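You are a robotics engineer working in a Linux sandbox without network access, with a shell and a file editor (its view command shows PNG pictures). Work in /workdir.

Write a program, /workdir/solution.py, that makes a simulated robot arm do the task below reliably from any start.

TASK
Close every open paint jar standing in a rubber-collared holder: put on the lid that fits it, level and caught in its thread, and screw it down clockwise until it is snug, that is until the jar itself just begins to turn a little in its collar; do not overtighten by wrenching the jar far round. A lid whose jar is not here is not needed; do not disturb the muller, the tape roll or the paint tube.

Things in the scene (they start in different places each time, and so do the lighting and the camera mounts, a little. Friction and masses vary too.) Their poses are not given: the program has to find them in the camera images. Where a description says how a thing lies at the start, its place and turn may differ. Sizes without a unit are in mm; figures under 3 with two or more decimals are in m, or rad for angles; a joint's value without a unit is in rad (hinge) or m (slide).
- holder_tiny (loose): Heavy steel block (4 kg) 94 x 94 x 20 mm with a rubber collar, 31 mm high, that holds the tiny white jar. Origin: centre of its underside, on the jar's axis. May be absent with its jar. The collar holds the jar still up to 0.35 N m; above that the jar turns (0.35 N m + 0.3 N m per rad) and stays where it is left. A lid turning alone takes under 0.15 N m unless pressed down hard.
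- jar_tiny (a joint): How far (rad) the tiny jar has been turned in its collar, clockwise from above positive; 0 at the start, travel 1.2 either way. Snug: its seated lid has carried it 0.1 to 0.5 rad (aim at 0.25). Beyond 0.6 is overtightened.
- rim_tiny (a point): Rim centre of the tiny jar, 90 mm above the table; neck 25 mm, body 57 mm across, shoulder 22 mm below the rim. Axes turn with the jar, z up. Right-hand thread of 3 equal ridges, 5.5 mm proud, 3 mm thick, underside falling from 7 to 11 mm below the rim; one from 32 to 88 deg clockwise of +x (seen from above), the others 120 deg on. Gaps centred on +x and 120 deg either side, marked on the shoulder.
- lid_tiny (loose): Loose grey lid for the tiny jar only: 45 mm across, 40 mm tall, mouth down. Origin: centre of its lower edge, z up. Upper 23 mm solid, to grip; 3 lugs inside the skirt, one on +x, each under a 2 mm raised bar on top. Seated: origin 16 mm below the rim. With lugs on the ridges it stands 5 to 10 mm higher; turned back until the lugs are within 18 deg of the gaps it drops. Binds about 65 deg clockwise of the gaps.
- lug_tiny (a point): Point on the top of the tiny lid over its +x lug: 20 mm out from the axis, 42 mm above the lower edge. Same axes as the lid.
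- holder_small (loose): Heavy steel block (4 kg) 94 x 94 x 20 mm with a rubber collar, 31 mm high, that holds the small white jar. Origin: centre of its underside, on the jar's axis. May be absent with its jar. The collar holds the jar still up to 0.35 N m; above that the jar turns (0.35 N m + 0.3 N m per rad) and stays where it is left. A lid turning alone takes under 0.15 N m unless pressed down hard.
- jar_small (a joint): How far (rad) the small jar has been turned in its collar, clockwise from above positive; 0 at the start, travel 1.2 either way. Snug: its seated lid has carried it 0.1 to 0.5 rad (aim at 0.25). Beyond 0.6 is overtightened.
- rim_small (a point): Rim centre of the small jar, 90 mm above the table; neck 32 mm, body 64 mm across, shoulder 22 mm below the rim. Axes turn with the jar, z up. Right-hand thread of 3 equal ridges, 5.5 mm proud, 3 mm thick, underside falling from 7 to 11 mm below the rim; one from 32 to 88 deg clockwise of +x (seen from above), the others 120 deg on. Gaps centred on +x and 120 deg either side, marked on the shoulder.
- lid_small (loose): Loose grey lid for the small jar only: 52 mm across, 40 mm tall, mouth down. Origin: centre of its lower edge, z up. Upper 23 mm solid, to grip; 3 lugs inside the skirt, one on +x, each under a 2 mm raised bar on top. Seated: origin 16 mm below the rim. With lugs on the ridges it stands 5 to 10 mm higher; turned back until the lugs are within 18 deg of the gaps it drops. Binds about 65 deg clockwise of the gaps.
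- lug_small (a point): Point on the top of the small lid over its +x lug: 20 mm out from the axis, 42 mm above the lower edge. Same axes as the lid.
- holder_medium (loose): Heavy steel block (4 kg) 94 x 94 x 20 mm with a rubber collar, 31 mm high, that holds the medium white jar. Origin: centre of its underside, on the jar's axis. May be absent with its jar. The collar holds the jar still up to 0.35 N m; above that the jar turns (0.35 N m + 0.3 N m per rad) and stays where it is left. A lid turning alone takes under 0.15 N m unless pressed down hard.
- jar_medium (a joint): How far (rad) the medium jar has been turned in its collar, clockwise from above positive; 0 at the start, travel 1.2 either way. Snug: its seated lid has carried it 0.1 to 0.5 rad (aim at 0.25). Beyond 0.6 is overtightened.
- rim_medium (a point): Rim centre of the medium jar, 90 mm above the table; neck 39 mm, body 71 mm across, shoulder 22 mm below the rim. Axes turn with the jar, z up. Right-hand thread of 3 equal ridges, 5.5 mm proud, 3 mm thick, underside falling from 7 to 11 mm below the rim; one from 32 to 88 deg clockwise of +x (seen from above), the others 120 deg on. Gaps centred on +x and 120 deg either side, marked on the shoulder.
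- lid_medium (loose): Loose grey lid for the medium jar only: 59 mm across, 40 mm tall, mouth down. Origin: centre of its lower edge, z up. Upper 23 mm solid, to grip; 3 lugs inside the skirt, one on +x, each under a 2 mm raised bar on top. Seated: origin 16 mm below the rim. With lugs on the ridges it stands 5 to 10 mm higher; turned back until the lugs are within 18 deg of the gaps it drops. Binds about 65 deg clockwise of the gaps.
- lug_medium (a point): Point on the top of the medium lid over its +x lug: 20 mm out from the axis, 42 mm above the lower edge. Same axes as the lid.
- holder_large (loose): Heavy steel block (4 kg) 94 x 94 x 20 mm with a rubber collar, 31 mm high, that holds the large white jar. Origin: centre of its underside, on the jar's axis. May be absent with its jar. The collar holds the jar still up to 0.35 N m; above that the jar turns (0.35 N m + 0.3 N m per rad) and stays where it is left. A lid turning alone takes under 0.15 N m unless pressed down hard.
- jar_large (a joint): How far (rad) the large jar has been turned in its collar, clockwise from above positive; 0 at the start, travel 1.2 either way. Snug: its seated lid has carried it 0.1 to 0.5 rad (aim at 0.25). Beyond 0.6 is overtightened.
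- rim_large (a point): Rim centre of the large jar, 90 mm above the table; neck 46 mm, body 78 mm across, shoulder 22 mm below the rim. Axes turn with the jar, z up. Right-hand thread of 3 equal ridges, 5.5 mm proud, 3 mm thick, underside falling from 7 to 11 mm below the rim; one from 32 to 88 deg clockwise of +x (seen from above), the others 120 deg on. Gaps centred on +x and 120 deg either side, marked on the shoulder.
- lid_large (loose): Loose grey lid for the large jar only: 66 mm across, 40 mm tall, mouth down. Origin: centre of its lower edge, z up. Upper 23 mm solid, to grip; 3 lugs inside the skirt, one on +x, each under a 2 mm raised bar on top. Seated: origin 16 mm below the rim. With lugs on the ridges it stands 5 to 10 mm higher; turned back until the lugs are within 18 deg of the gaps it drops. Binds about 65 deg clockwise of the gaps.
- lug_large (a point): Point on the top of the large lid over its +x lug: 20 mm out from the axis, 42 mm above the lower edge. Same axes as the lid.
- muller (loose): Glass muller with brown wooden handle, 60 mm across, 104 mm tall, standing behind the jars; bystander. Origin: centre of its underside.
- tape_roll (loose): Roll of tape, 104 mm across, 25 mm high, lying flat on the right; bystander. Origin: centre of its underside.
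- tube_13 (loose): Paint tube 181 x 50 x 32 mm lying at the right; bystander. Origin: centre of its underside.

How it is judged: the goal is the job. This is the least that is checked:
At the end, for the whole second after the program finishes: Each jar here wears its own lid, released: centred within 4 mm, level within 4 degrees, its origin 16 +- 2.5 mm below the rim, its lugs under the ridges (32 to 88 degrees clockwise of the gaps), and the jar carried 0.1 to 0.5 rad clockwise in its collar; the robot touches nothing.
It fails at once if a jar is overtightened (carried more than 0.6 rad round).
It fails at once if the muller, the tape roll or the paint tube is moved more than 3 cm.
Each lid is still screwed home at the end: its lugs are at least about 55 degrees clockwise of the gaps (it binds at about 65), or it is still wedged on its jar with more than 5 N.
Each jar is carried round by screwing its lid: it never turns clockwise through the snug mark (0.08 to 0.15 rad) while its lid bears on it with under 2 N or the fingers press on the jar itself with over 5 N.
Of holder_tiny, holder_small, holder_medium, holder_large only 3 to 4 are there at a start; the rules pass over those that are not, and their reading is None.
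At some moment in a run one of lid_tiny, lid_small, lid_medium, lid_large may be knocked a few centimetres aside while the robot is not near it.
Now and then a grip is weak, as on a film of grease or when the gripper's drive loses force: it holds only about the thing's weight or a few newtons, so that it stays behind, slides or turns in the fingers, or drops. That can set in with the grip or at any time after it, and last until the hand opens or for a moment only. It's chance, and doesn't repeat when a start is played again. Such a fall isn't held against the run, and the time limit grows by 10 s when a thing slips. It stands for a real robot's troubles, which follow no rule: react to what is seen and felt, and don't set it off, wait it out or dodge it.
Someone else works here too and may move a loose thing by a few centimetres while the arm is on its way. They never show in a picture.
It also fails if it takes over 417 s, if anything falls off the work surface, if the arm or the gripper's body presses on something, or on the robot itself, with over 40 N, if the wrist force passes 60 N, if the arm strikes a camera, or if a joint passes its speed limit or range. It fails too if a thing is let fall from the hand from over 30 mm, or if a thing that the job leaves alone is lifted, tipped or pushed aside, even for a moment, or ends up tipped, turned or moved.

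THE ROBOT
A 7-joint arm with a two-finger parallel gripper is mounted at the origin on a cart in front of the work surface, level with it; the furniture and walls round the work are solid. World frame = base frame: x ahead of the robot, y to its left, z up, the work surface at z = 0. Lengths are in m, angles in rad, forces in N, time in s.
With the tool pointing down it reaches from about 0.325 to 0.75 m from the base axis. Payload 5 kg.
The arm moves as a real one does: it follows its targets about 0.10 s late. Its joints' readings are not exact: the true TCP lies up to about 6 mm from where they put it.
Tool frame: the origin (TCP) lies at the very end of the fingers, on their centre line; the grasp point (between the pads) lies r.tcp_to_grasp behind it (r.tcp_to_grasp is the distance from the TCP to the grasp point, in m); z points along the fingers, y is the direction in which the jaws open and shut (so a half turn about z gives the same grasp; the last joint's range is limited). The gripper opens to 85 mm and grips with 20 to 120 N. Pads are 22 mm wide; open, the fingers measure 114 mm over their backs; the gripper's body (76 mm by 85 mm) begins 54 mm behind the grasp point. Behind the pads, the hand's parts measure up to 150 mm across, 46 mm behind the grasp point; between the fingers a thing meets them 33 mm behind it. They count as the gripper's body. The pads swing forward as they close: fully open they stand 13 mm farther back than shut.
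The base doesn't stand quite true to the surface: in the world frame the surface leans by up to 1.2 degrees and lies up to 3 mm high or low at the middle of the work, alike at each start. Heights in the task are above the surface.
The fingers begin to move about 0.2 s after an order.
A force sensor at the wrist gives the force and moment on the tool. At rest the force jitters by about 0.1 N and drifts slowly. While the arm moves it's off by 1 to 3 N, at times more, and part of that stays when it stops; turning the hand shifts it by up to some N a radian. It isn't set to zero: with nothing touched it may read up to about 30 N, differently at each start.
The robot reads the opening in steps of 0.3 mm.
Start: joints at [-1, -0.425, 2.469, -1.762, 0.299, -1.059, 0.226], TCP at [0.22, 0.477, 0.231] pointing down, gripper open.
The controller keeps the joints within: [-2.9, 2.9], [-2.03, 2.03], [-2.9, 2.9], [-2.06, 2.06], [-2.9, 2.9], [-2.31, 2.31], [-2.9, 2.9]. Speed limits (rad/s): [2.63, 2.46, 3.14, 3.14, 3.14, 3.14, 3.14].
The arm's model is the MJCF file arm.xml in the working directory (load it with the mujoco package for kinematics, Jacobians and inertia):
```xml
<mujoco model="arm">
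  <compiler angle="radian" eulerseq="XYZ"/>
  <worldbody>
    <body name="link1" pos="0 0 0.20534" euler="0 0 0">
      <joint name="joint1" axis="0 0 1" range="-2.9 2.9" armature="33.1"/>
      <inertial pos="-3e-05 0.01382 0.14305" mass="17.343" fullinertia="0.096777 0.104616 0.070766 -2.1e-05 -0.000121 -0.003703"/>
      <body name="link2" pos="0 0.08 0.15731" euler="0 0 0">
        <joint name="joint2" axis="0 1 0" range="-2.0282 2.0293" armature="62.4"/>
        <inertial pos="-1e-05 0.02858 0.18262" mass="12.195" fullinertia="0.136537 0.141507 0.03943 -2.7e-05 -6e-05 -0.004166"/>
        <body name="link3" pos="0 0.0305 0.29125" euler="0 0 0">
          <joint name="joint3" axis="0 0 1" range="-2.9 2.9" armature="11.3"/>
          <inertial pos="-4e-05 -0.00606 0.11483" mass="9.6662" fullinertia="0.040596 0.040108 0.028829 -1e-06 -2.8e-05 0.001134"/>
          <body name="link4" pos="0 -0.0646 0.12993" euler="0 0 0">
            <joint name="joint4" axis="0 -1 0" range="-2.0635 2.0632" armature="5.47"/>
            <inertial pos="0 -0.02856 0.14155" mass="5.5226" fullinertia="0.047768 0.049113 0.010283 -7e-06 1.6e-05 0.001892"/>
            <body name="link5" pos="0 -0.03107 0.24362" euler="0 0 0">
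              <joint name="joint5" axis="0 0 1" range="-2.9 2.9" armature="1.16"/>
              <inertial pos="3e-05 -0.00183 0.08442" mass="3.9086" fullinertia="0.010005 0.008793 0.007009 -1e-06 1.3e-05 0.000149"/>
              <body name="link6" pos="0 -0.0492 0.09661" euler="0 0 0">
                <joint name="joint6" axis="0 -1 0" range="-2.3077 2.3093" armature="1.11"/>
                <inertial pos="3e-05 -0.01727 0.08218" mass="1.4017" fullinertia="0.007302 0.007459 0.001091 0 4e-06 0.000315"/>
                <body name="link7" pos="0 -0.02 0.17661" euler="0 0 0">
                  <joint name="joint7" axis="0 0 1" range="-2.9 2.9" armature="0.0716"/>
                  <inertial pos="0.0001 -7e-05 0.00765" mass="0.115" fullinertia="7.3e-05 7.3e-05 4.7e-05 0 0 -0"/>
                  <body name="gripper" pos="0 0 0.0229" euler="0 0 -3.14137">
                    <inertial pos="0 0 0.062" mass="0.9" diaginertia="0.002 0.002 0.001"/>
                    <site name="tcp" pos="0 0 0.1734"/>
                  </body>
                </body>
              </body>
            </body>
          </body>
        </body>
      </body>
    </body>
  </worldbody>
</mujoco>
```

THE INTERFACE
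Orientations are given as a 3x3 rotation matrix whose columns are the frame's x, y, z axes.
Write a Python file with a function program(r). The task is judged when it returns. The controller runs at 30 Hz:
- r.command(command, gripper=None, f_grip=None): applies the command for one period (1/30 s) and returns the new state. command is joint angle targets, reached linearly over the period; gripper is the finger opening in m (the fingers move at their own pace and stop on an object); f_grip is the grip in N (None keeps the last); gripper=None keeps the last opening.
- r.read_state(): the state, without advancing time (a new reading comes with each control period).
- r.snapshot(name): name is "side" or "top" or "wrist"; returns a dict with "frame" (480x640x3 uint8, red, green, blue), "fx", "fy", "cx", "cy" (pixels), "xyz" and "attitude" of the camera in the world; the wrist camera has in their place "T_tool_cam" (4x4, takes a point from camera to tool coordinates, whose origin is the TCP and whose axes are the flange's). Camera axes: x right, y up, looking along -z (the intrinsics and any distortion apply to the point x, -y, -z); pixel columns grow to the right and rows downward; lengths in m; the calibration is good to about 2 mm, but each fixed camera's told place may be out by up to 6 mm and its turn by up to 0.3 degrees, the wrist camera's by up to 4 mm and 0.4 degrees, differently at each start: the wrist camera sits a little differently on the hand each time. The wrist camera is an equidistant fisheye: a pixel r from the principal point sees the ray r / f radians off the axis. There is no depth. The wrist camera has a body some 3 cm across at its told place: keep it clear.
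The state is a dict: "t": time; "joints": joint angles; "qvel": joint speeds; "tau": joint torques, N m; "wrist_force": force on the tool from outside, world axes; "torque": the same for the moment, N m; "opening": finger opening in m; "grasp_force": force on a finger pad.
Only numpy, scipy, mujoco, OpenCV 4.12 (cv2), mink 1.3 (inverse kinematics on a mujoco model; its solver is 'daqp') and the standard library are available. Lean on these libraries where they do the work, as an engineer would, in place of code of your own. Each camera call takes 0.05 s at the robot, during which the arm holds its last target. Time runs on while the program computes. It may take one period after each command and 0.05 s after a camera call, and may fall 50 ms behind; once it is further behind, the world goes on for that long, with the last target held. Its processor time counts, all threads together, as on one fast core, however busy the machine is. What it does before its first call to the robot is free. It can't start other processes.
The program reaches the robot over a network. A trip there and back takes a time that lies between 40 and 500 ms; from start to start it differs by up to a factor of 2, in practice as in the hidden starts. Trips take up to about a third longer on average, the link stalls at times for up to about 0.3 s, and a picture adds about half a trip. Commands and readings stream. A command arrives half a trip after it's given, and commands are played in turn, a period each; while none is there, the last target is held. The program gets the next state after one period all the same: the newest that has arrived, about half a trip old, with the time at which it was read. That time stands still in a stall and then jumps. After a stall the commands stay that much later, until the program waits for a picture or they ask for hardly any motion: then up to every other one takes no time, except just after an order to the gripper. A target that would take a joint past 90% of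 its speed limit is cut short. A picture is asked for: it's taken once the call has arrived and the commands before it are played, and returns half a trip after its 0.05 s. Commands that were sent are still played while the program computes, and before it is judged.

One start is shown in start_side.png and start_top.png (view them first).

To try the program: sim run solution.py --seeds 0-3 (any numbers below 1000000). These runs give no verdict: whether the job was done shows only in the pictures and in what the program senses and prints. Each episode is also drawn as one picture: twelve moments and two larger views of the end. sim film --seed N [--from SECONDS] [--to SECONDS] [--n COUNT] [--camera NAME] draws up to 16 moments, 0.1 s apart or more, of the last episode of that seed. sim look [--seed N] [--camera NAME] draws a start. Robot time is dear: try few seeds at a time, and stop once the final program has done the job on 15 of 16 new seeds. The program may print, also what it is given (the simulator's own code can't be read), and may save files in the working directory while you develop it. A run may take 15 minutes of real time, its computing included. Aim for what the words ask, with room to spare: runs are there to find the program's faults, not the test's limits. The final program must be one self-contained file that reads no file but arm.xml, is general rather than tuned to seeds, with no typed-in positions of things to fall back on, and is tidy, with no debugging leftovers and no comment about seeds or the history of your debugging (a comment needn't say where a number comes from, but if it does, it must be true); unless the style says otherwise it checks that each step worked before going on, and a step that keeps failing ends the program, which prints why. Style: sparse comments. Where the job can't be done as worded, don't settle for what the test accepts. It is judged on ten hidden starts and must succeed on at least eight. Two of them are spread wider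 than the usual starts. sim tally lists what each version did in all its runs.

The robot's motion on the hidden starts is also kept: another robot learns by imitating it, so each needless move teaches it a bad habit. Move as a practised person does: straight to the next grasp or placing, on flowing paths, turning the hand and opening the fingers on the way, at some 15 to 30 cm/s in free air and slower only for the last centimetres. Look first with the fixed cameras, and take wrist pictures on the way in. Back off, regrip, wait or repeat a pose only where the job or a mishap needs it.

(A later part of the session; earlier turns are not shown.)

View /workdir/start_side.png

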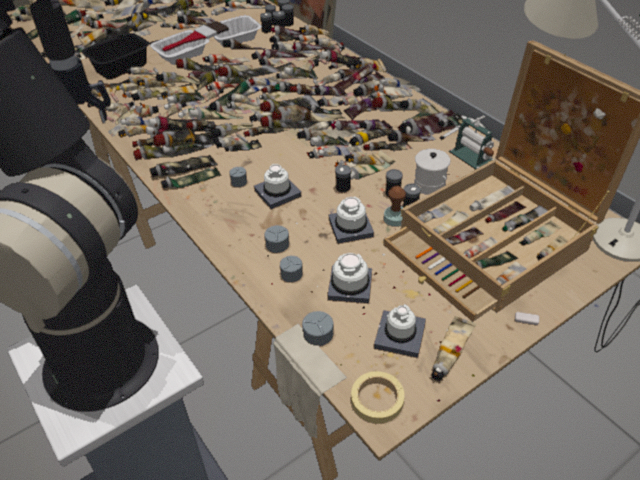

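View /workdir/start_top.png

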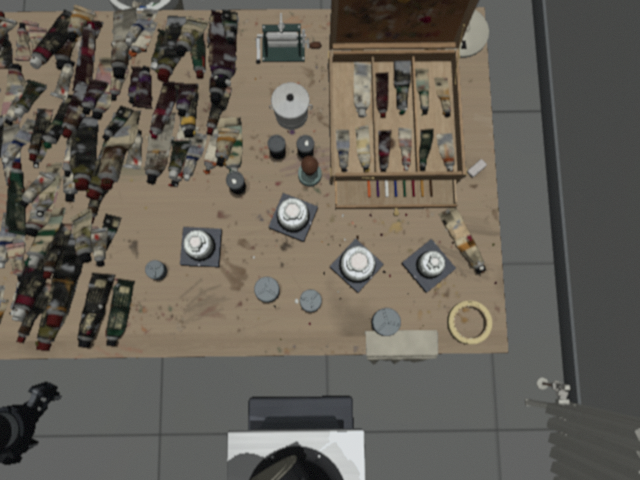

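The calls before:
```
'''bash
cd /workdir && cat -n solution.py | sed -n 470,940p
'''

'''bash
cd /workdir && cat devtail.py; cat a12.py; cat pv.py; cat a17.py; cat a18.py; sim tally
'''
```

```text
   470	        self.joints = joints
   471	        self.state = self.r.command(joints, opening, grip)
   472	
   473	    def step(self, pose, opening=None, grip=None):
   474	        self.pose = np.array(pose)
   475	        self.send(self.solve(pose, self.joints, 2), opening, grip)
   476	
   477	    def hold(self, seconds, until=lambda: False):
   478	        for _ in range(round(seconds / DT)):
   479	            if until():
   480	                return True
   481	            self.send(self.joints)
   482	        return until()
   483	
   484	    def unfold(self, pose, height):
   485	        """Leave the folded start for an elbow-up posture, to which no straight hand path leads."""
   486	        azimuth = np.arctan2(pose[1], pose[0])
   487	        start = self.joints
   488	        above = self.solve(np.r_[pose[:2], height, pose[3]], np.r_[azimuth, 0.5, 0, -1.6, 0, -1, azimuth - pose[3]], 25)
   489	        goal = self.solve(pose, above, 5)
   490	        span = abs(above - start).max() / 1.05
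   491	        for t in np.arange(DT, span + 0.4, DT):
   492	            self.send(start + (above - start) * ease(t / span) + (goal - above) * ease(t - span + 0.6))
   493	        self.pose = np.array(pose)
   494	
   495	    def glide(self, legs, opening=None, grip=None, stop=lambda: False, braking=0.3):
   496	        """Play overlapping smooth moves, each (displacement, start time, duration); False if stopped."""
   497	        start, end = self.pose, max(t0 + span for _, t0, span in legs)
   498	        t, rate = 0, 1
   499	        while t < end and rate > 0:
   500	            if rate < 1 or stop():
   501	                rate = max(0, rate - DT / braking)
   502	            t += rate * DT
   503	            self.step(start + sum(move * ease((t - t0) / span) for move, t0, span in legs), opening, grip)
   504	        return rate == 1
   505	
   506	    def move(self, pose, **options):
   507	        return self.glide([(pose - self.pose, 0, duration(pose - self.pose))], **options)
   508	
   509	    def hop(self, pose, height, **options):
   510	        """Up to a height, across and down, with rounded corners."""
   511	        up, down = vertical(height - self.pose[2]), vertical(pose[2] - height)
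   512	        across = pose - self.pose - up - down
   513	        if np.linalg.norm(across[:2]) < 0.02:
   514	            return self.move(pose, **options)
   515	        t1 = 0.45 * duration(up) if up[2] > 0.01 else 0
   516	        t2 = t1 + duration(across) - (0.6 if down[2] < -0.01 else 1) * duration(down)
   517	        legs = [(up, 0, duration(up)), (across, t1, duration(across)), (down, t2, duration(down))]
   518	        return self.glide(legs, **options)
   519	
   520	    def tilt(self, lean, rise, delay):
   521	        """Lean the hand and, `delay` later (or earlier, if negative), change its height."""
   522	        pose, start = self.pose, self.lean
   523	        for t in np.arange(min(delay, 0) + DT, max(delay + 1.6, 2.4) + DT, DT):
   524	            self.lean = start + (lean - start) * ease(t / 2.4)
   525	            self.step(pose + vertical(rise * ease((t - delay) / 1.6)))
   526	
   527	    def settled(self):
   528	        miss = self.reached() - self.pose
   529	        return np.linalg.norm(miss[:3] * [1, 1, 0.6]) < 0.001 and abs(self.state["qvel"][:4]).max() < 0.012
   530	
   531	
   532	class TwistGauge:
   533	    """Torque about the tool axis. The wrist sensor's zero swings with the hand's yaw, so it is fitted as a
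   534	    sine, to readings in free air and to the last joint's own torque, which is noisy but doesn't drift."""
   535	
   536	    def __init__(self, arm):
   537	        self.arm, self.previous = arm, arm.state
   538	        self.normal, self.sums = np.diag([1e-3, 0.05, 0.05]), np.zeros(3)
   539	
   540	    def terms(self):
   541	        yaw = self.arm.reached()[3]
   542	        return np.array([1, np.cos(yaw), np.sin(yaw)])
   543	
   544	    def learn(self, load=0.0, weight=10):
   545	        terms = self.terms()
   546	        self.normal += weight * np.outer(terms, terms)
   547	        self.sums += weight * terms * (self.arm.state["torque"][2] - load)
   548	
   549	    def read(self):
   550	        now, before = self.arm.state, self.previous
   551	        self.previous = now
   552	        if 0.02 < now["t"] - before["t"] < 0.06 and now["qvel"][6] > 0.1:
   553	            acceleration = (now["qvel"][6] - before["qvel"][6]) / (now["t"] - before["t"])
   554	            self.learn(now["tau"][6] - 0.18 - 0.06 * acceleration, 1)
   555	        return now["torque"][2] - self.terms() @ np.linalg.solve(self.normal, self.sums)
   556	
   557	
   558	# ---------------------------------------------------------------- the job
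   559	
   560	def grasp_height(width):
   561	    """TCP height over a lid's foot that puts the fingertips, which swing back as they part, 15 mm up it."""
   562	    return 0.015 - 0.057 + np.sqrt(0.057 ** 2 - (width / 2 - 0.0055) ** 2)
   563	
   564	
   565	class Job:
   566	    def __init__(self, r):
   567	        self.r, self.arm = r, Arm(r)
   568	        self.gauge = TwistGauge(self.arm)
   569	        self.parking = self.arm.hand()[:3, 3]
   570	        self.held = self.last_held = self.rest = None
   571	        self.empty_spots = []
   572	        self.top = self.top_view()
   573	        self.mount = wrist_mount(r.snapshot("wrist"))
   574	        self.jars = survey_jars(self.top)
   575	        self.lids = survey_lids(self.top, self.jars)[:4]
   576	        if not self.jars or not self.lids:
   577	            raise Stuck("no jars or no lids in the top picture")
   578	
   579	    def top_view(self):
   580	        shot = self.r.snapshot("top")
   581	        pose = np.eye(4)
   582	        pose[:3, :3], pose[:3, 3] = shot["attitude"], shot["xyz"]
   583	        return View(shot, TO_SURFACE @ pose)
   584	
   585	    def wrist_view(self, steady=False):
   586	        for _ in range(3):
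   587	            self.arm.hold(0.25 if steady else 0.15)
   588	            shot = self.r.snapshot("wrist")
   589	            self.arm.state = self.r.read_state()
   590	            if not steady or self.arm.settled():
   591	                break
   592	        self.gauge.learn()
   593	        return View(shot, self.arm.hand() @ self.mount)
   594	
   595	    def pairs(self):
   596	        """Lid and jar pairs still to do, by the best sizes known."""
   597	        assign_sizes(self.jars, BODY_R)
   598	        assign_sizes(self.lids, LID_R)
   599	        return [(lid, jar) for jar in self.jars for lid in self.lids if lid.size == jar.size and not jar.done]
   600	
   601	    def next_pair(self):
   602	        here = self.arm.hand()[:3, 3]
   603	
   604	        def cost(order):
   605	            stops = np.array([here] + [thing.place for pair in order for thing in pair])
   606	            return order[0][0] is not self.held, not order[0][0].dropped, distance(stops[1:], stops[:-1]).sum()
   607	
   608	        return min(permutations(self.pairs()), key=cost)[0]
   609	
   610	    def holding(self, lid):
   611	        held = abs(self.arm.state["opening"] - lid.width) < 0.005
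   612	        if held:
   613	            self.last_held = self.arm.reached()
   614	        return held
   615	
   616	    def check_held(self, lid):
   617	        if not self.holding(lid):
   618	            raise Failed("it slipped out of the fingers")
   619	
   620	    def look_pose(self, lid, jar):
   621	        azimuth = azimuth_of(jar.place)
   622	        yaw = azimuth + np.clip(wrap(azimuth_of(jar.place - lid.place) - azimuth), -0.6, 1.3)
   623	        height = CLEAR_Z + grasp_height(lid.width) + 0.02 * jar.failures
   624	        return np.r_[jar.place[:2] - STANDOFF * heading(yaw)[:2], height, yaw]
   625	
   626	    def grasp_yaw(self, view, lid, wanted):
   627	        """The yaw nearest to the wanted one at which fingers and knuckles have room."""
   628	        yaws = azimuth_of(lid.place) + np.radians(np.arange(-100, 101, 5))
   629	        out = lid.width / 2 + np.linspace(0.008, 0.034, 9)
   630	        taken = view.occupied(patch(lid.place, yaws, np.linspace(-0.016, 0.016, 9), np.r_[out, -out])).mean(1)
   631	        cost = 0.1 * abs(yaws - wanted) + 3 * np.maximum(taken - 0.04, 0)
   632	        knuckles = patch(lid.place, yaws, [0], [-0.055, 0.055])
   633	        for jar in self.jars:
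   634	            cost += 40 * np.maximum(BODY_R[jar.size] + 0.04 - distance(knuckles, jar.place), 0).sum(1)
   635	        return yaws[cost.argmin()]
   636	
   637	    def close_on(self, lid):
   638	        """Close gently, rising as the pads swing forward so that they don't press the lid down."""
   639	        arm = self.arm
   640	        start, wide = arm.pose, lid.width + PLAY
   641	        for t in np.arange(DT, 2, DT):
   642	            rise = grasp_height(np.clip(wide - 0.04 * (t - 0.1), lid.width, wide)) - grasp_height(wide)
   643	            arm.step(start + vertical(rise), wide - 0.04 * t if t < 0.5 else 0, CARRY_GRIP)
   644	            if t > 0.5 and arm.state["opening"] < lid.width + 0.002:
   645	                break
   646	        if not self.holding(lid):
   647	            raise Failed("the fingers did not close on it")
   648	        self.held = lid
   649	
   650	    def let_go(self, lid, opening=OPEN):
   651	        arm = self.arm
   652	        arm.send(arm.joints, opening)
   653	        self.held = None
   654	        if not arm.hold(3, until=lambda: arm.state["opening"] > lid.width + 0.002):
   655	            raise Stuck("the fingers do not open")
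   656	
   657	    def pick(self, lid, foot, yaw):
   658	        arm = self.arm
   659	        rest = arm.state["wrist_force"]
   660	        down = vertical(foot[2] + grasp_height(lid.width + PLAY) - arm.pose[2])
   661	        shift = np.r_[foot[:2] - arm.pose[:2], 0, yaw - arm.pose[3]]
   662	        aim = 0.5 + np.linalg.norm(shift[:2]) / 0.15 + abs(shift[3]) / 1.5
   663	        legs = [(shift, 0, aim), (down, max(0, aim - 0.65), 1.1)]
   664	        if not arm.glide(legs, opening=lid.width + PLAY, grip=CARRY_GRIP, braking=DT,
   665	                         stop=lambda: arm.state["wrist_force"][2] - rest[2] > 12):
   666	            raise Failed("the fingers met something on the way down")
   667	        self.close_on(lid)
   668	
   669	    def fetch(self, lid, jar):
   670	        """Look at the lid from just above it and take it."""
   671	        arm = self.arm
   672	        yaw = self.look_pose(lid, jar)[3]
   673	        if arm.pose is not None:
   674	            yaw = (yaw + arm.pose[3]) / 2
   675	        pose = np.r_[lid.place[:2], LID_LOOK_Z + 0.035 * lid.dropped, self.grasp_yaw(self.top, lid, yaw)]
   676	        if arm.pose is None:
   677	            arm.unfold(pose, CLEAR_Z + 0.01)
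   678	        else:
   679	            arm.hop(pose, CLEAR_Z, opening=OPEN)
   680	        view = self.wrist_view()
   681	        try:
   682	            lid.place, lid.radius, lie, top_turn = find_lid(view, lid, lid.place)
   683	        except Failed:
   684	            self.empty_spots.append(lid.place)
   685	            self.search(lid)
   686	            raise
   687	        lid.sure = True
   688	        if (lid, jar) not in self.pairs():
   689	            return
   690	        if lie == "on its side":
   691	            azimuth = azimuth_of(lid.place)
   692	            yaw = azimuth + np.clip(wrap(top_turn - azimuth - 0.15), -2.8, 2.8) + 0.15
   693	            self.pick(lid, lid.place + [0, 0, lid.width / 2 - 0.02], yaw)
   694	        else:
   695	            self.pick(lid, lid.place, self.grasp_yaw(view, lid, pose[3]))
   696	        if lie != "upright":
   697	            self.tip_over(lid, lie)
   698	            raise Failed(f"it lay {lie} and had to be tipped over")
   699	
   700	    def seat(self, lid, jar):
   701	        """Bring the held lid down over the neck, lugs in the gaps; returns its foot in hand axes."""
   702	        arm = self.arm
   703	        pose = self.look_pose(lid, jar)
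   704	        arm.hop(pose, pose[2], stop=lambda: not self.holding(lid))
   705	        self.check_held(lid)
   706	        view = self.wrist_view(steady=True)
   707	        self.check_held(lid)
   708	        try:
   709	            jar.place, jar.radius, gaps = find_jar(view, jar.place)
   710	        except Failed:
   711	            jar.failures += 1
   712	            raise
   713	        jar.sure = True
   714	        if (lid, jar) not in self.pairs():
   715	            raise Failed("it is not the size of this jar")
   716	        foot, pitch, lugs = find_held_lid(view, arm.hand(), lid.size, grasp_height(lid.width))
   717	        if abs(pitch) > 0.05 or foot[2] > grasp_height(lid.width) + 0.015:
   718	            self.set_down(lid, foot[2] + abs(pitch) * lid.width / 2)
   719	            raise Failed("it slid in the fingers")
   720	        turn = wrap(gaps - lugs - arm.pose[3], THIRD)
   721	        if arm.joints[6] - turn > 1.0:
   722	            turn += THIRD
   723	        yaw = arm.pose[3] + turn
   724	        self.lower(lid, np.r_[jar.place + [0, 0, SEAT_Z + 0.0015] - hand_axes(yaw) @ foot, yaw])
   725	        return foot
   726	
   727	    def lower(self, lid, goal):
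   728	        """Swing over the jar and sink, slowing to a creep at the rim and feeling for anything in the way."""
   729	        arm = self.arm
   730	        start, span = arm.pose, duration((goal - arm.pose) * [1, 1, 0, 1])
   731	        height = start[2] - goal[2]
   732	        for t in np.arange(DT, span + 7, DT):
   733	            self.check_held(lid)
   734	            seen = arm.reached()[2] - goal[2]
   735	            if seen > 0.03:
   736	                self.rest = arm.state["wrist_force"]
   737	            elif seen > 0.016:
   738	                self.gauge.learn(weight=3)
   739	            if height < 0.0005 and seen < 0.003:
   740	                return
   741	            if arm.state["wrist_force"][2] - self.rest[2] > 6 and seen > 0.003:
   742	                arm.step(arm.pose + vertical(seen - height))
   743	                break
   744	            speed = min(0.1 * ease((t - span + 0.6) / 0.5), 0.01 + 3.5 * max(height - 0.017, 0))
   745	            if height > 0.013 or seen - height < 0.0045:
   746	                height = max(height - speed * DT, 0)
   747	            pose = start + (goal - start) * ease(t / span)
   748	            arm.step(np.r_[pose[:2], goal[2] + height, pose[3]])
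   749	        raise Failed("it did not drop into the thread")
   750	
   751	    def twist(self, foot, loaded, in_gaps):
   752	        """Turn clockwise about the lid's axis, bearing lightly on it; returns the turn under load and peak torque.
   753	
   754	        Readings come late, so near the bind the command never leads them by more than the turn still wanted.
   755	        """
   756	        arm = self.arm
   757	        start = arm.pose.copy()
   758	        centre = start[:3] + hand_axes(start[3]) @ foot
   759	        room = min(2.8 - arm.joints[6], 1.9)
   760	        turn = seen = speed = drop = peak = 0.0
   761	        touched = binding = False
   762	        for _ in range(round(8 / DT)):
   763	            hand, force, torque = arm.reached(), arm.state["wrist_force"] - self.rest, self.gauge.read()
   764	            advance, seen = start[3] - hand[3] - seen, start[3] - hand[3]
   765	            peak = max(peak, torque)
   766	            if torque > LOADED:
   767	                if in_gaps and seen < 0.7 and torque > 0.37:
   768	                    self.let_go(self.held)
   769	                    raise Stuck("a lid jammed before it was in the thread")
   770	                gain = advance if binding else min(advance, (torque - LOADED) / 0.3)
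   771	                # A slipping grip turns under load too, but the collar's torque does not rise with it.
   772	                loaded = max(loaded, min(loaded + gain, (peak - 0.3) / 0.3))
   773	            binding = torque > LOADED
   774	            if loaded > SNUG_TURN - 0.04 or torque > 0.5 or seen > room - 0.02:
   775	                break
   776	            goal = min(max(seen + SNUG_TURN - loaded, 1.25 if in_gaps and not loaded else 0), room)
   777	            speed = min(speed + 2.5 * DT, 0.9, np.sqrt(3 * max(goal - turn, 0)))
   778	            turn += min(speed * DT, max(goal - turn, 0))
   779	
   780	            touched |= force[2] > 2.5
   781	            sunk = start[2] - hand[2]
   782	            wanted = sunk + (3 - force[2]) / 50000 if touched else max(sunk + 0.0008, drop)
   783	            drop += np.clip(0.2 * (np.clip(wanted, -0.003, 0.005) - drop), -0.0002, 0.0002)
   784	            centre[:2] += 0.0001 * DT * (force[:2] - np.clip(force[:2], -6, 6))
   785	            yaw = start[3] - turn
   786	            arm.step(np.r_[centre - [0, 0, drop] - hand_axes(yaw) @ foot, yaw], grip=SCREW_GRIP)
   787	        return loaded, peak
   788	
   789	    def screw(self, lid, jar, foot):
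   790	        arm = self.arm
   791	        loaded = 0.0
   792	        for attempt in range(TRIES):
   793	            loaded, peak = self.twist(foot, loaded, in_gaps=attempt == 0)
   794	            if loaded > SNUG_TURN - 0.09 or peak > 0.5:
   795	                self.let_go(lid)
   796	                jar.done = lid.done = True
   797	                print(f"{NAMES[jar.size]} jar: closed at {peak:.2f} N m")
   798	                return
   799	            print(f"{NAMES[lid.size]} lid: it turned in the fingers; taking a new grip")
   800	            self.let_go(lid, lid.width + PLAY)
   801	            yaw = max(azimuth_of(jar.place) - 0.8, arm.pose[3])
   802	            arm.move(np.r_[jar.place + [0, 0, SEAT_Z + grasp_height(lid.width + PLAY)], yaw])
   803	            self.gauge.learn()
   804	            self.rest = arm.state["wrist_force"]
   805	            self.close_on(lid)
   806	            foot = np.array([0, 0, grasp_height(lid.width)])
   807	        raise Stuck(f"the {NAMES[lid.size]} lid does not bind")
   808	
   809	    # ------------------------------------------------------------ mishaps
   810	
   811	    def set_down(self, lid, depth):
   812	        """Put the held lid, whose foot is `depth` below the TCP, back where it stood."""
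   813	        arm = self.arm
   814	        arm.hop(np.r_[lid.place[:2], depth + 0.007, arm.pose[3]], CLEAR_Z + depth)
   815	        arm.move(arm.pose - vertical(0.004))
   816	        self.let_go(lid)
   817	
   818	    def tip_over(self, lid, lie):
   819	        """Lean the held lid past its tipping point at a free place and let it settle a quarter turn on."""
   820	        arm = self.arm
   821	        reach, azimuth, side = (a.ravel() for a in np.meshgrid(np.linspace(0.42, 0.54, 7), np.linspace(-0.7, 0.7, 29), [-1, 1]))
   822	        places, yaws = reach[:, None] * heading(azimuth), azimuth + 1.3 * side
   823	        landing = patch(places, yaws, np.linspace(-0.12, 0.06, 13), np.linspace(-0.075, 0.075, 11))
   824	        wrist = patch(places, yaws, np.linspace(-0.4, 0, 11), [0])
   825	        cost = 3 * self.top.occupied(landing).mean(1) + 0.2 * distance(places, lid.place)
   826	        cost += 2 * np.maximum(abs(wrist[:, 0, 1]) - 0.3, 0)
   827	        for jar in self.jars:
   828	            cost += 20 * np.maximum(0.13 - distance(wrist, jar.place).min(1), 0)
   829	        for other in self.lids:
   830	            if other is not lid and not other.done:
   831	                cost += 10 * np.maximum(0.1 - distance(wrist[:, -4:], other.place).min(1), 0)
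   832	        best = cost.argmin()
   833	
   834	        radius = lid.width / 2
   835	        lean = 1.15 if lie == "on its side" else np.arctan(radius / 0.014) + 0.17
   836	        slant = np.pi / 2 - lean if lie == "on its side" else lean
   837	        arm.pivot = 0.02 - grasp_height(lid.width)
   838	        low = 0.005 + 0.021 * np.cos(slant) + radius * np.sin(slant) - arm.pivot
   839	        arm.hop(np.r_[places[best, :2], 0.15, yaws[best]], 0.15, stop=lambda: not self.holding(lid))
   840	        self.check_held(lid)
   841	        arm.tilt(lean, low - 0.15, 1.2)
   842	        self.let_go(lid)
   843	        arm.hold(0.3)
   844	        arm.tilt(0, 0.15 - low, -0.7)
   845	        lid.place = places[best]
   846	
   847	    def search(self, lid):
   848	        """Move out of the top camera's way and find the lid again."""
   849	        self.arm.hop(np.r_[self.parking, azimuth_of(self.parking)], self.parking[2], opening=OPEN)
   850	        self.arm.hold(0.2)
   851	        self.top = self.top_view()
   852	        found = [thing for thing in survey_lids(self.top, self.jars)
   853	                 if all(distance(thing.place, spot) > 0.02 for spot in self.empty_spots)]
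   854	        for other in self.lids:
   855	            if other is not lid and not other.done and found:
   856	                nearest = min(found, key=lambda thing: distance(thing.place, other.place))
   857	                if distance(nearest.place, other.place) < 0.06:
   858	                    other.place = nearest.place
   859	                    found.remove(nearest)
   860	        if not found:
   861	            raise Stuck(f"the {NAMES[lid.size]} lid is nowhere to be seen within reach")
   862	        lid.place = found[0].place
   863	
   864	    def trace_fall(self, lid, jar):
   865	        """Find a lid that has left the fingers; one that fell onto its jar goes back on the table."""
   866	        arm = self.arm
   867	        self.held = None
   868	        if self.last_held[2] < 0.06:
   869	            return
   870	        lid.dropped = True
   871	        over_jar = distance(self.last_held, jar.place) < 0.04
   872	        yaw = arm.pose[3]
   873	        near = jar.place if over_jar else np.r_[self.last_held[:2], 0]
   874	        height = 0.16 if over_jar else 0.2
   875	        arm.hop(np.r_[near[:2] - 0.05 * heading(yaw)[:2], height, yaw], height, opening=OPEN)
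   876	        view = self.wrist_view(steady=True)
   877	        shift = find_lid_on_jar(view, jar) if over_jar else None
   878	        if shift is not None:
   879	            yaw = azimuth_of(jar.place) + wrap(azimuth_of(shift) - azimuth_of(jar.place), np.pi)
   880	            self.pick(lid, jar.place + 0.7 * shift + [0, 0, SEAT_Z + 0.005], yaw)
   881	            self.set_down(lid, grasp_height(lid.width) + 0.01)
   882	            return
   883	        try:
   884	            lid.place = find_lid(view, lid, near, 0.18)[0]
   885	        except Failed:
   886	            self.search(lid)
   887	
   888	    # ------------------------------------------------------------ the whole job
   889	
   890	    def close_jar(self, lid, jar):
   891	        if self.held is lid and not self.holding(lid):
   892	            self.trace_fall(lid, jar)
   893	        if self.held not in (None, lid):
   894	            self.set_down(self.held, grasp_height(self.held.width))
   895	        if self.held is None:
   896	            self.fetch(lid, jar)
   897	        if self.held is lid:
   898	            self.screw(lid, jar, self.seat(lid, jar))
   899	
   900	    def run(self):
   901	        while self.pairs():
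   902	            lid, jar = self.next_pair()
   903	            try:
   904	                self.close_jar(lid, jar)
   905	            except Failed as reason:
   906	                print(f"{NAMES[lid.size]} lid: {reason}")
   907	                lid.failures += 1
   908	            if lid.failures >= TRIES:
   909	                raise Stuck(f"too many failed tries with the {NAMES[lid.size]} lid")
   910	        if self.arm.pose is not None:
   911	            self.arm.move(np.r_[self.arm.pose[:2], CLEAR_Z + 0.01, self.arm.pose[3]])
   912	        for jar in self.jars:
   913	            if not jar.done:
   914	                raise Stuck(f"no lid was found for the {NAMES[jar.size]} jar")
   915	
   916	
   917	def program(r):
   918	    try:
   919	        Job(r).run()
   920	    except Stuck as reason:
   921	        print(f"stopped: {reason}")
```

```text

import pickle as _pk, os as _os, time as _tm, traceback as _tb
np.set_printoptions(precision=1,suppress=True,linewidth=200)
_prog=program
def program(r):
    G=globals();log=[];pics=[];tag=['']
    now=lambda:round(r.read_state()['t'],1)
    send=Arm.send
    def s2(self,*a):
        send(self,*a)
        if self.pose is not None: log.append((tag[0],self.pose.copy(),self.reached(),self.state))
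    Arm.send=s2
    vi=View.__init__
    def v2(self,shot,pose): vi(self,shot,pose);pics.append((shot,pose,now(),tag[0]))
    View.__init__=v2
    fit=View.fit;last=[0]
    def f2(self,*a):
        o=fit(self,*a);last[0]=round(o[1],2);return o
    View.fit=f2
    def wrapf(n,fmt):
        f=G[n]
        def g(*a,**k):
            o=f(*a,**k);print(now(),n,fmt(o,a),last[0]);return o
        G[n]=g
    if VERBOSE:
        wrapf('survey_jars',lambda o,a:np.sort([t.radius*2e3 for t in o]))
        wrapf('find_held_lid',lambda o,a:f'{NAMES[a[2]]} {(o[0]-[0,0,a[3]])*1e3} pitch {o[1]:.3f}')
    for n in ('fetch','pick','seat','twist','let_go','set_down','tip_over','search','trace_fall'):
        def mk(n,f):
            def g(self,*a,**k):
                tag[0]=n;i=len(log);o=f(self,*a,**k)
                if n=='twist' and VERBOSE:
                    A=log[i:];F=np.array([l[3]['wrist_force'] for l in A])-self.rest;c=np.linalg.solve(self.gauge.normal,self.gauge.sums);T=np.array([l[3]['torque'][2]-c@[1,np.cos(l[2][3]),np.sin(l[2][3])] for l in A]);y=np.degrees(A[0][1][3]-np.array([l[2][3] for l in A]))
                    print(now(),f'twist {o[0]:.2f} bind {y[np.argmax(T>.33)]:.0f} end {np.degrees(A[0][1][3]-A[-1][1][3]):.0f} tq {T[-1]:.3f} Fz {F[:,2].min():.0f}..{F[:,2].max():.0f} Fxy {np.hypot(F[:,0],F[:,1]).max():.0f} drop {1e3*(A[0][1][2]-A[-1][1][2]):.1f}')
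                if n=='let_go' and VERBOSE:
                    self.arm.hold(0)
                return o
            return g
        if hasattr(Job,n): setattr(Job,n,mk(n,getattr(Job,n)))
    seen={};fj=find_jar
    def fj2(*a):
        o=fj(*a);seen[round(o[1],4)]=o;return o
    G['find_jar']=fj2
    run=Job.run
    def run2(self):
        run(self);tag[0]='tour';arm=self.arm;print('done at',now())
        if not TOUR: return
        for jar in sorted(self.jars,key=lambda j:j.place[1])[::1 if arm.pose[1]<0 else -1]:
            az=azimuth_of(jar.place);base,_,gap=seen[round(BODY_R[jar.size],4)]
            arm.hop(np.r_[jar.place[:2]-.05*heading(az)[:2],.16,az],.16);v=self.wrist_view(True)
            h,_=v.fit(lambda x:[(v.cool,.15,*square(x[:3],x[3]))],np.r_[base,gap],np.r_[.01,.01,.001,.2],(10,3,2))
            from itertools import product
            c=max((h[:3]+[dx,dy,SEAT_Z+dz] for dx,dy,dz in product(np.linspace(-.003,.003,7),np.linspace(-.003,.003,7),[0])),key=lambda b:lug_turn(v,b,jar.size)[1])
            lug,con=lug_turn(v,c,jar.size);ang=np.degrees((h[3]-lug)%THIRD)
            print('TOUR',NAMES[jar.size],'holder moved',(h[:2]-base[:2])*1e3,'lid off',(c-h[:3])[:2]*1e3,f'bars {con:.1f} lug {ang:.0f} -> jar {np.radians(ang-66):.2f}')
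    Job.run=run2
    if DROP:
        hd=Job.check_held;cnt=[0,0]
        def hd2(self,lid):
            if tag[0]=='seat' and not lid.dropped and cnt[1]<2 and not hasattr(lid,'x'):
                jar=[j for j in self.jars if j.size==lid.size][0];d=distance(self.arm.pose[:3],jar.place)
                if d<DROP[cnt[1]]:
                    self.holding(lid);lid.x=1;cnt[1]+=1;print('FORCED DROP',now());self.arm.send(self.arm.joints,OPEN);self.arm.hold(.6)
            hd(self,lid)
        Job.check_held=hd2
    try: _prog(r)
    finally:
        o=np.array([l[3]['opening'] for l in log]);g=np.array([l[3]['grasp_force'] for l in log])
        w=[i for i in range(3,len(o)-3) if 0.5<g[i]<15 and np.ptp(o[i-3:i+4])<.002 and log[i][0]!='let_go']
        print('weak',[f"{log[i][3]['t']:.1f}:{g[i]:.0f}" for i in w[::10]])
        F=np.array([np.linalg.norm(l[3]['wrist_force']-log[0][3]['wrist_force']) for l in log])
        print('peaks',[(log[i][0],round(log[i][3]['t'],1),round(F[i])) for i in range(1,len(F)-1) if F[i]>22 and i-max(0,i-20)==F[max(0,i-20):i+20].argmax()])
        name=f'd/r_{int(_tm.time()*100)%10**8}.pkl';print(name,'pics',len(pics));_pk.dump((log,pics),open(name,'wb'))
VERBOSE=True
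TOUR=True
DROP=None
import pickle,numpy as np,sys
np.set_printoptions(precision=1,suppress=True,linewidth=200)
log,pics=pickle.load(open(sys.argv[1],'rb'))
for t,p,q,s in log[::int(sys.argv[4])]:
    if float(sys.argv[2])<s['t']<float(sys.argv[3]):print(t,round(s['t'],2),p[:3]*1e3,round(p[3],2),q[:3]*1e3,s['wrist_force']-log[0][3]['wrist_force'],round(s['torque'][2],3),round(s['opening'],4),round(s['grasp_force'],1))
import pickle,numpy as np,sys,cv2
A=[]
for a in sys.argv[1:]:
    f,idx=a.split(':');log,pics=pickle.load(open(f'd/r_{f}.pkl','rb'))
    for i in idx.split(','):
        im=(255*(pics[int(i)][0]['frame'][...,::-1]/255)**.75).astype('u1');cv2.putText(im,f'{f} {i} {pics[int(i)][2]}',(5,15),0,.5,(0,0,255));A.append(im)
while len(A)%3:A.append(A[0]*0)
cv2.imwrite('m.png',np.vstack([np.hstack(A[i:i+3]) for i in range(0,len(A),3)]))
from solution import *
import pickle,glob
o=pickle.load(open('d/p0_0.pkl','rb'))['top'];T=np.eye(4);T[:3,:3]=o['attitude'];T[:3,3]=o['xyz']
for f in list(range(1,7))+list(range(8,46)):
    o['frame']=cv2.imread(f'pics/look_{f}.png')[...,::-1];v=View(o,TO_SURFACE@T);J=survey_jars(v);L=survey_lids(v,J)
    g=lambda im,l:v.plan(im,l.place,(.012,.012),.035)[0]
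    print(f,np.sort([2e3*j.radius for j in J]).round(0),' | '.join(f'{l.radius*2e3:.0f} c{g(v.cool,l).min():.2f} g{g(v.green,l).max():.2f} s{g(v.light,l).std():.2f}' for l in L))
exec(open('a17.py').read().split('for f in')[0]);A=[]
for f in list(range(1,7))+list(range(8,46)):
    im=cv2.imread(f'pics/look_{f}.png');o['frame']=im[...,::-1].copy();v=View(o,TO_SURFACE@T);J=survey_jars(v);L=survey_lids(v,J)
    if len(L)!=4:print(f,len(L),[l.place.round(2) for l in L])
    if len(J)==3:
        for t in J+L: cv2.circle(im,np.int32(v.project(t.place+[0,0,.05])).tolist(),4,(0,0,255) if t in J else (0,255,0),-1)
        A.append(im[160:360,110:490])
while len(A)%5:A.append(A[0]*0)
cv2.imwrite('m.png',np.vstack([np.hstack(A[i:i+5]) for i in range(0,len(A),5)]))
version 1, p0.py: 1 runs, on seeds 0; peak wrist force 0 N, highest fall 0 mm, largest shift of a thing to be left alone 0 mm
version 2, p1.py: 1 runs, on seeds 0; peak wrist force 27 N, highest fall 1 mm, largest shift of a thing to be left alone 0 mm
version 3, p2.py: 4 runs, on seeds 1-4; peak wrist force 2 N, highest fall 0 mm, largest shift of a thing to be left alone 0 mm
version 4, p3.py: 2 runs, on seeds 0-1; peak wrist force 21 N, highest fall 0 mm, largest shift of a thing to be left alone 0 mm
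version 5, dev.py: 4 runs, on seeds 0-3; peak wrist force 50 N, highest fall 0 mm, largest shift of a thing to be left alone 0 mm
version 6, dev.py: 4 runs, on seeds 0-3; peak wrist force 49 N, highest fall 0 mm, largest shift of a thing to be left alone 0 mm
version 7, dev.py: 8 runs, on seeds 4-11; peak wrist force 36 N, highest fall 0 mm, largest shift of a thing to be left alone 0 mm
version 8, dev.py: 4 runs, on seeds 5-6,9-10; peak wrist force 34 N, highest fall 0 mm, largest shift of a thing to be left alone 0 mm
version 9, drop.py: 4 runs, on seeds 0,2,4,6; peak wrist force 18 N, highest fall 734 mm, largest shift of a thing to be left alone 0 mm
version 10, drop.py: 4 runs, on seeds 0,2,4,6; peak wrist force 12 N, highest fall 586 mm, largest shift of a thing to be left alone 0 mm
version 11, drop.py: 3 runs, on seeds 0,2,6; peak wrist force 7 N, highest fall 16 mm, largest shift of a thing to be left alone 0 mm
version 12, drop.py: 3 runs, on seeds 0,2,6; peak wrist force 64 N, highest fall 31 mm, largest shift of a thing to be left alone 0 mm
The program as it stands hasn't run.
```

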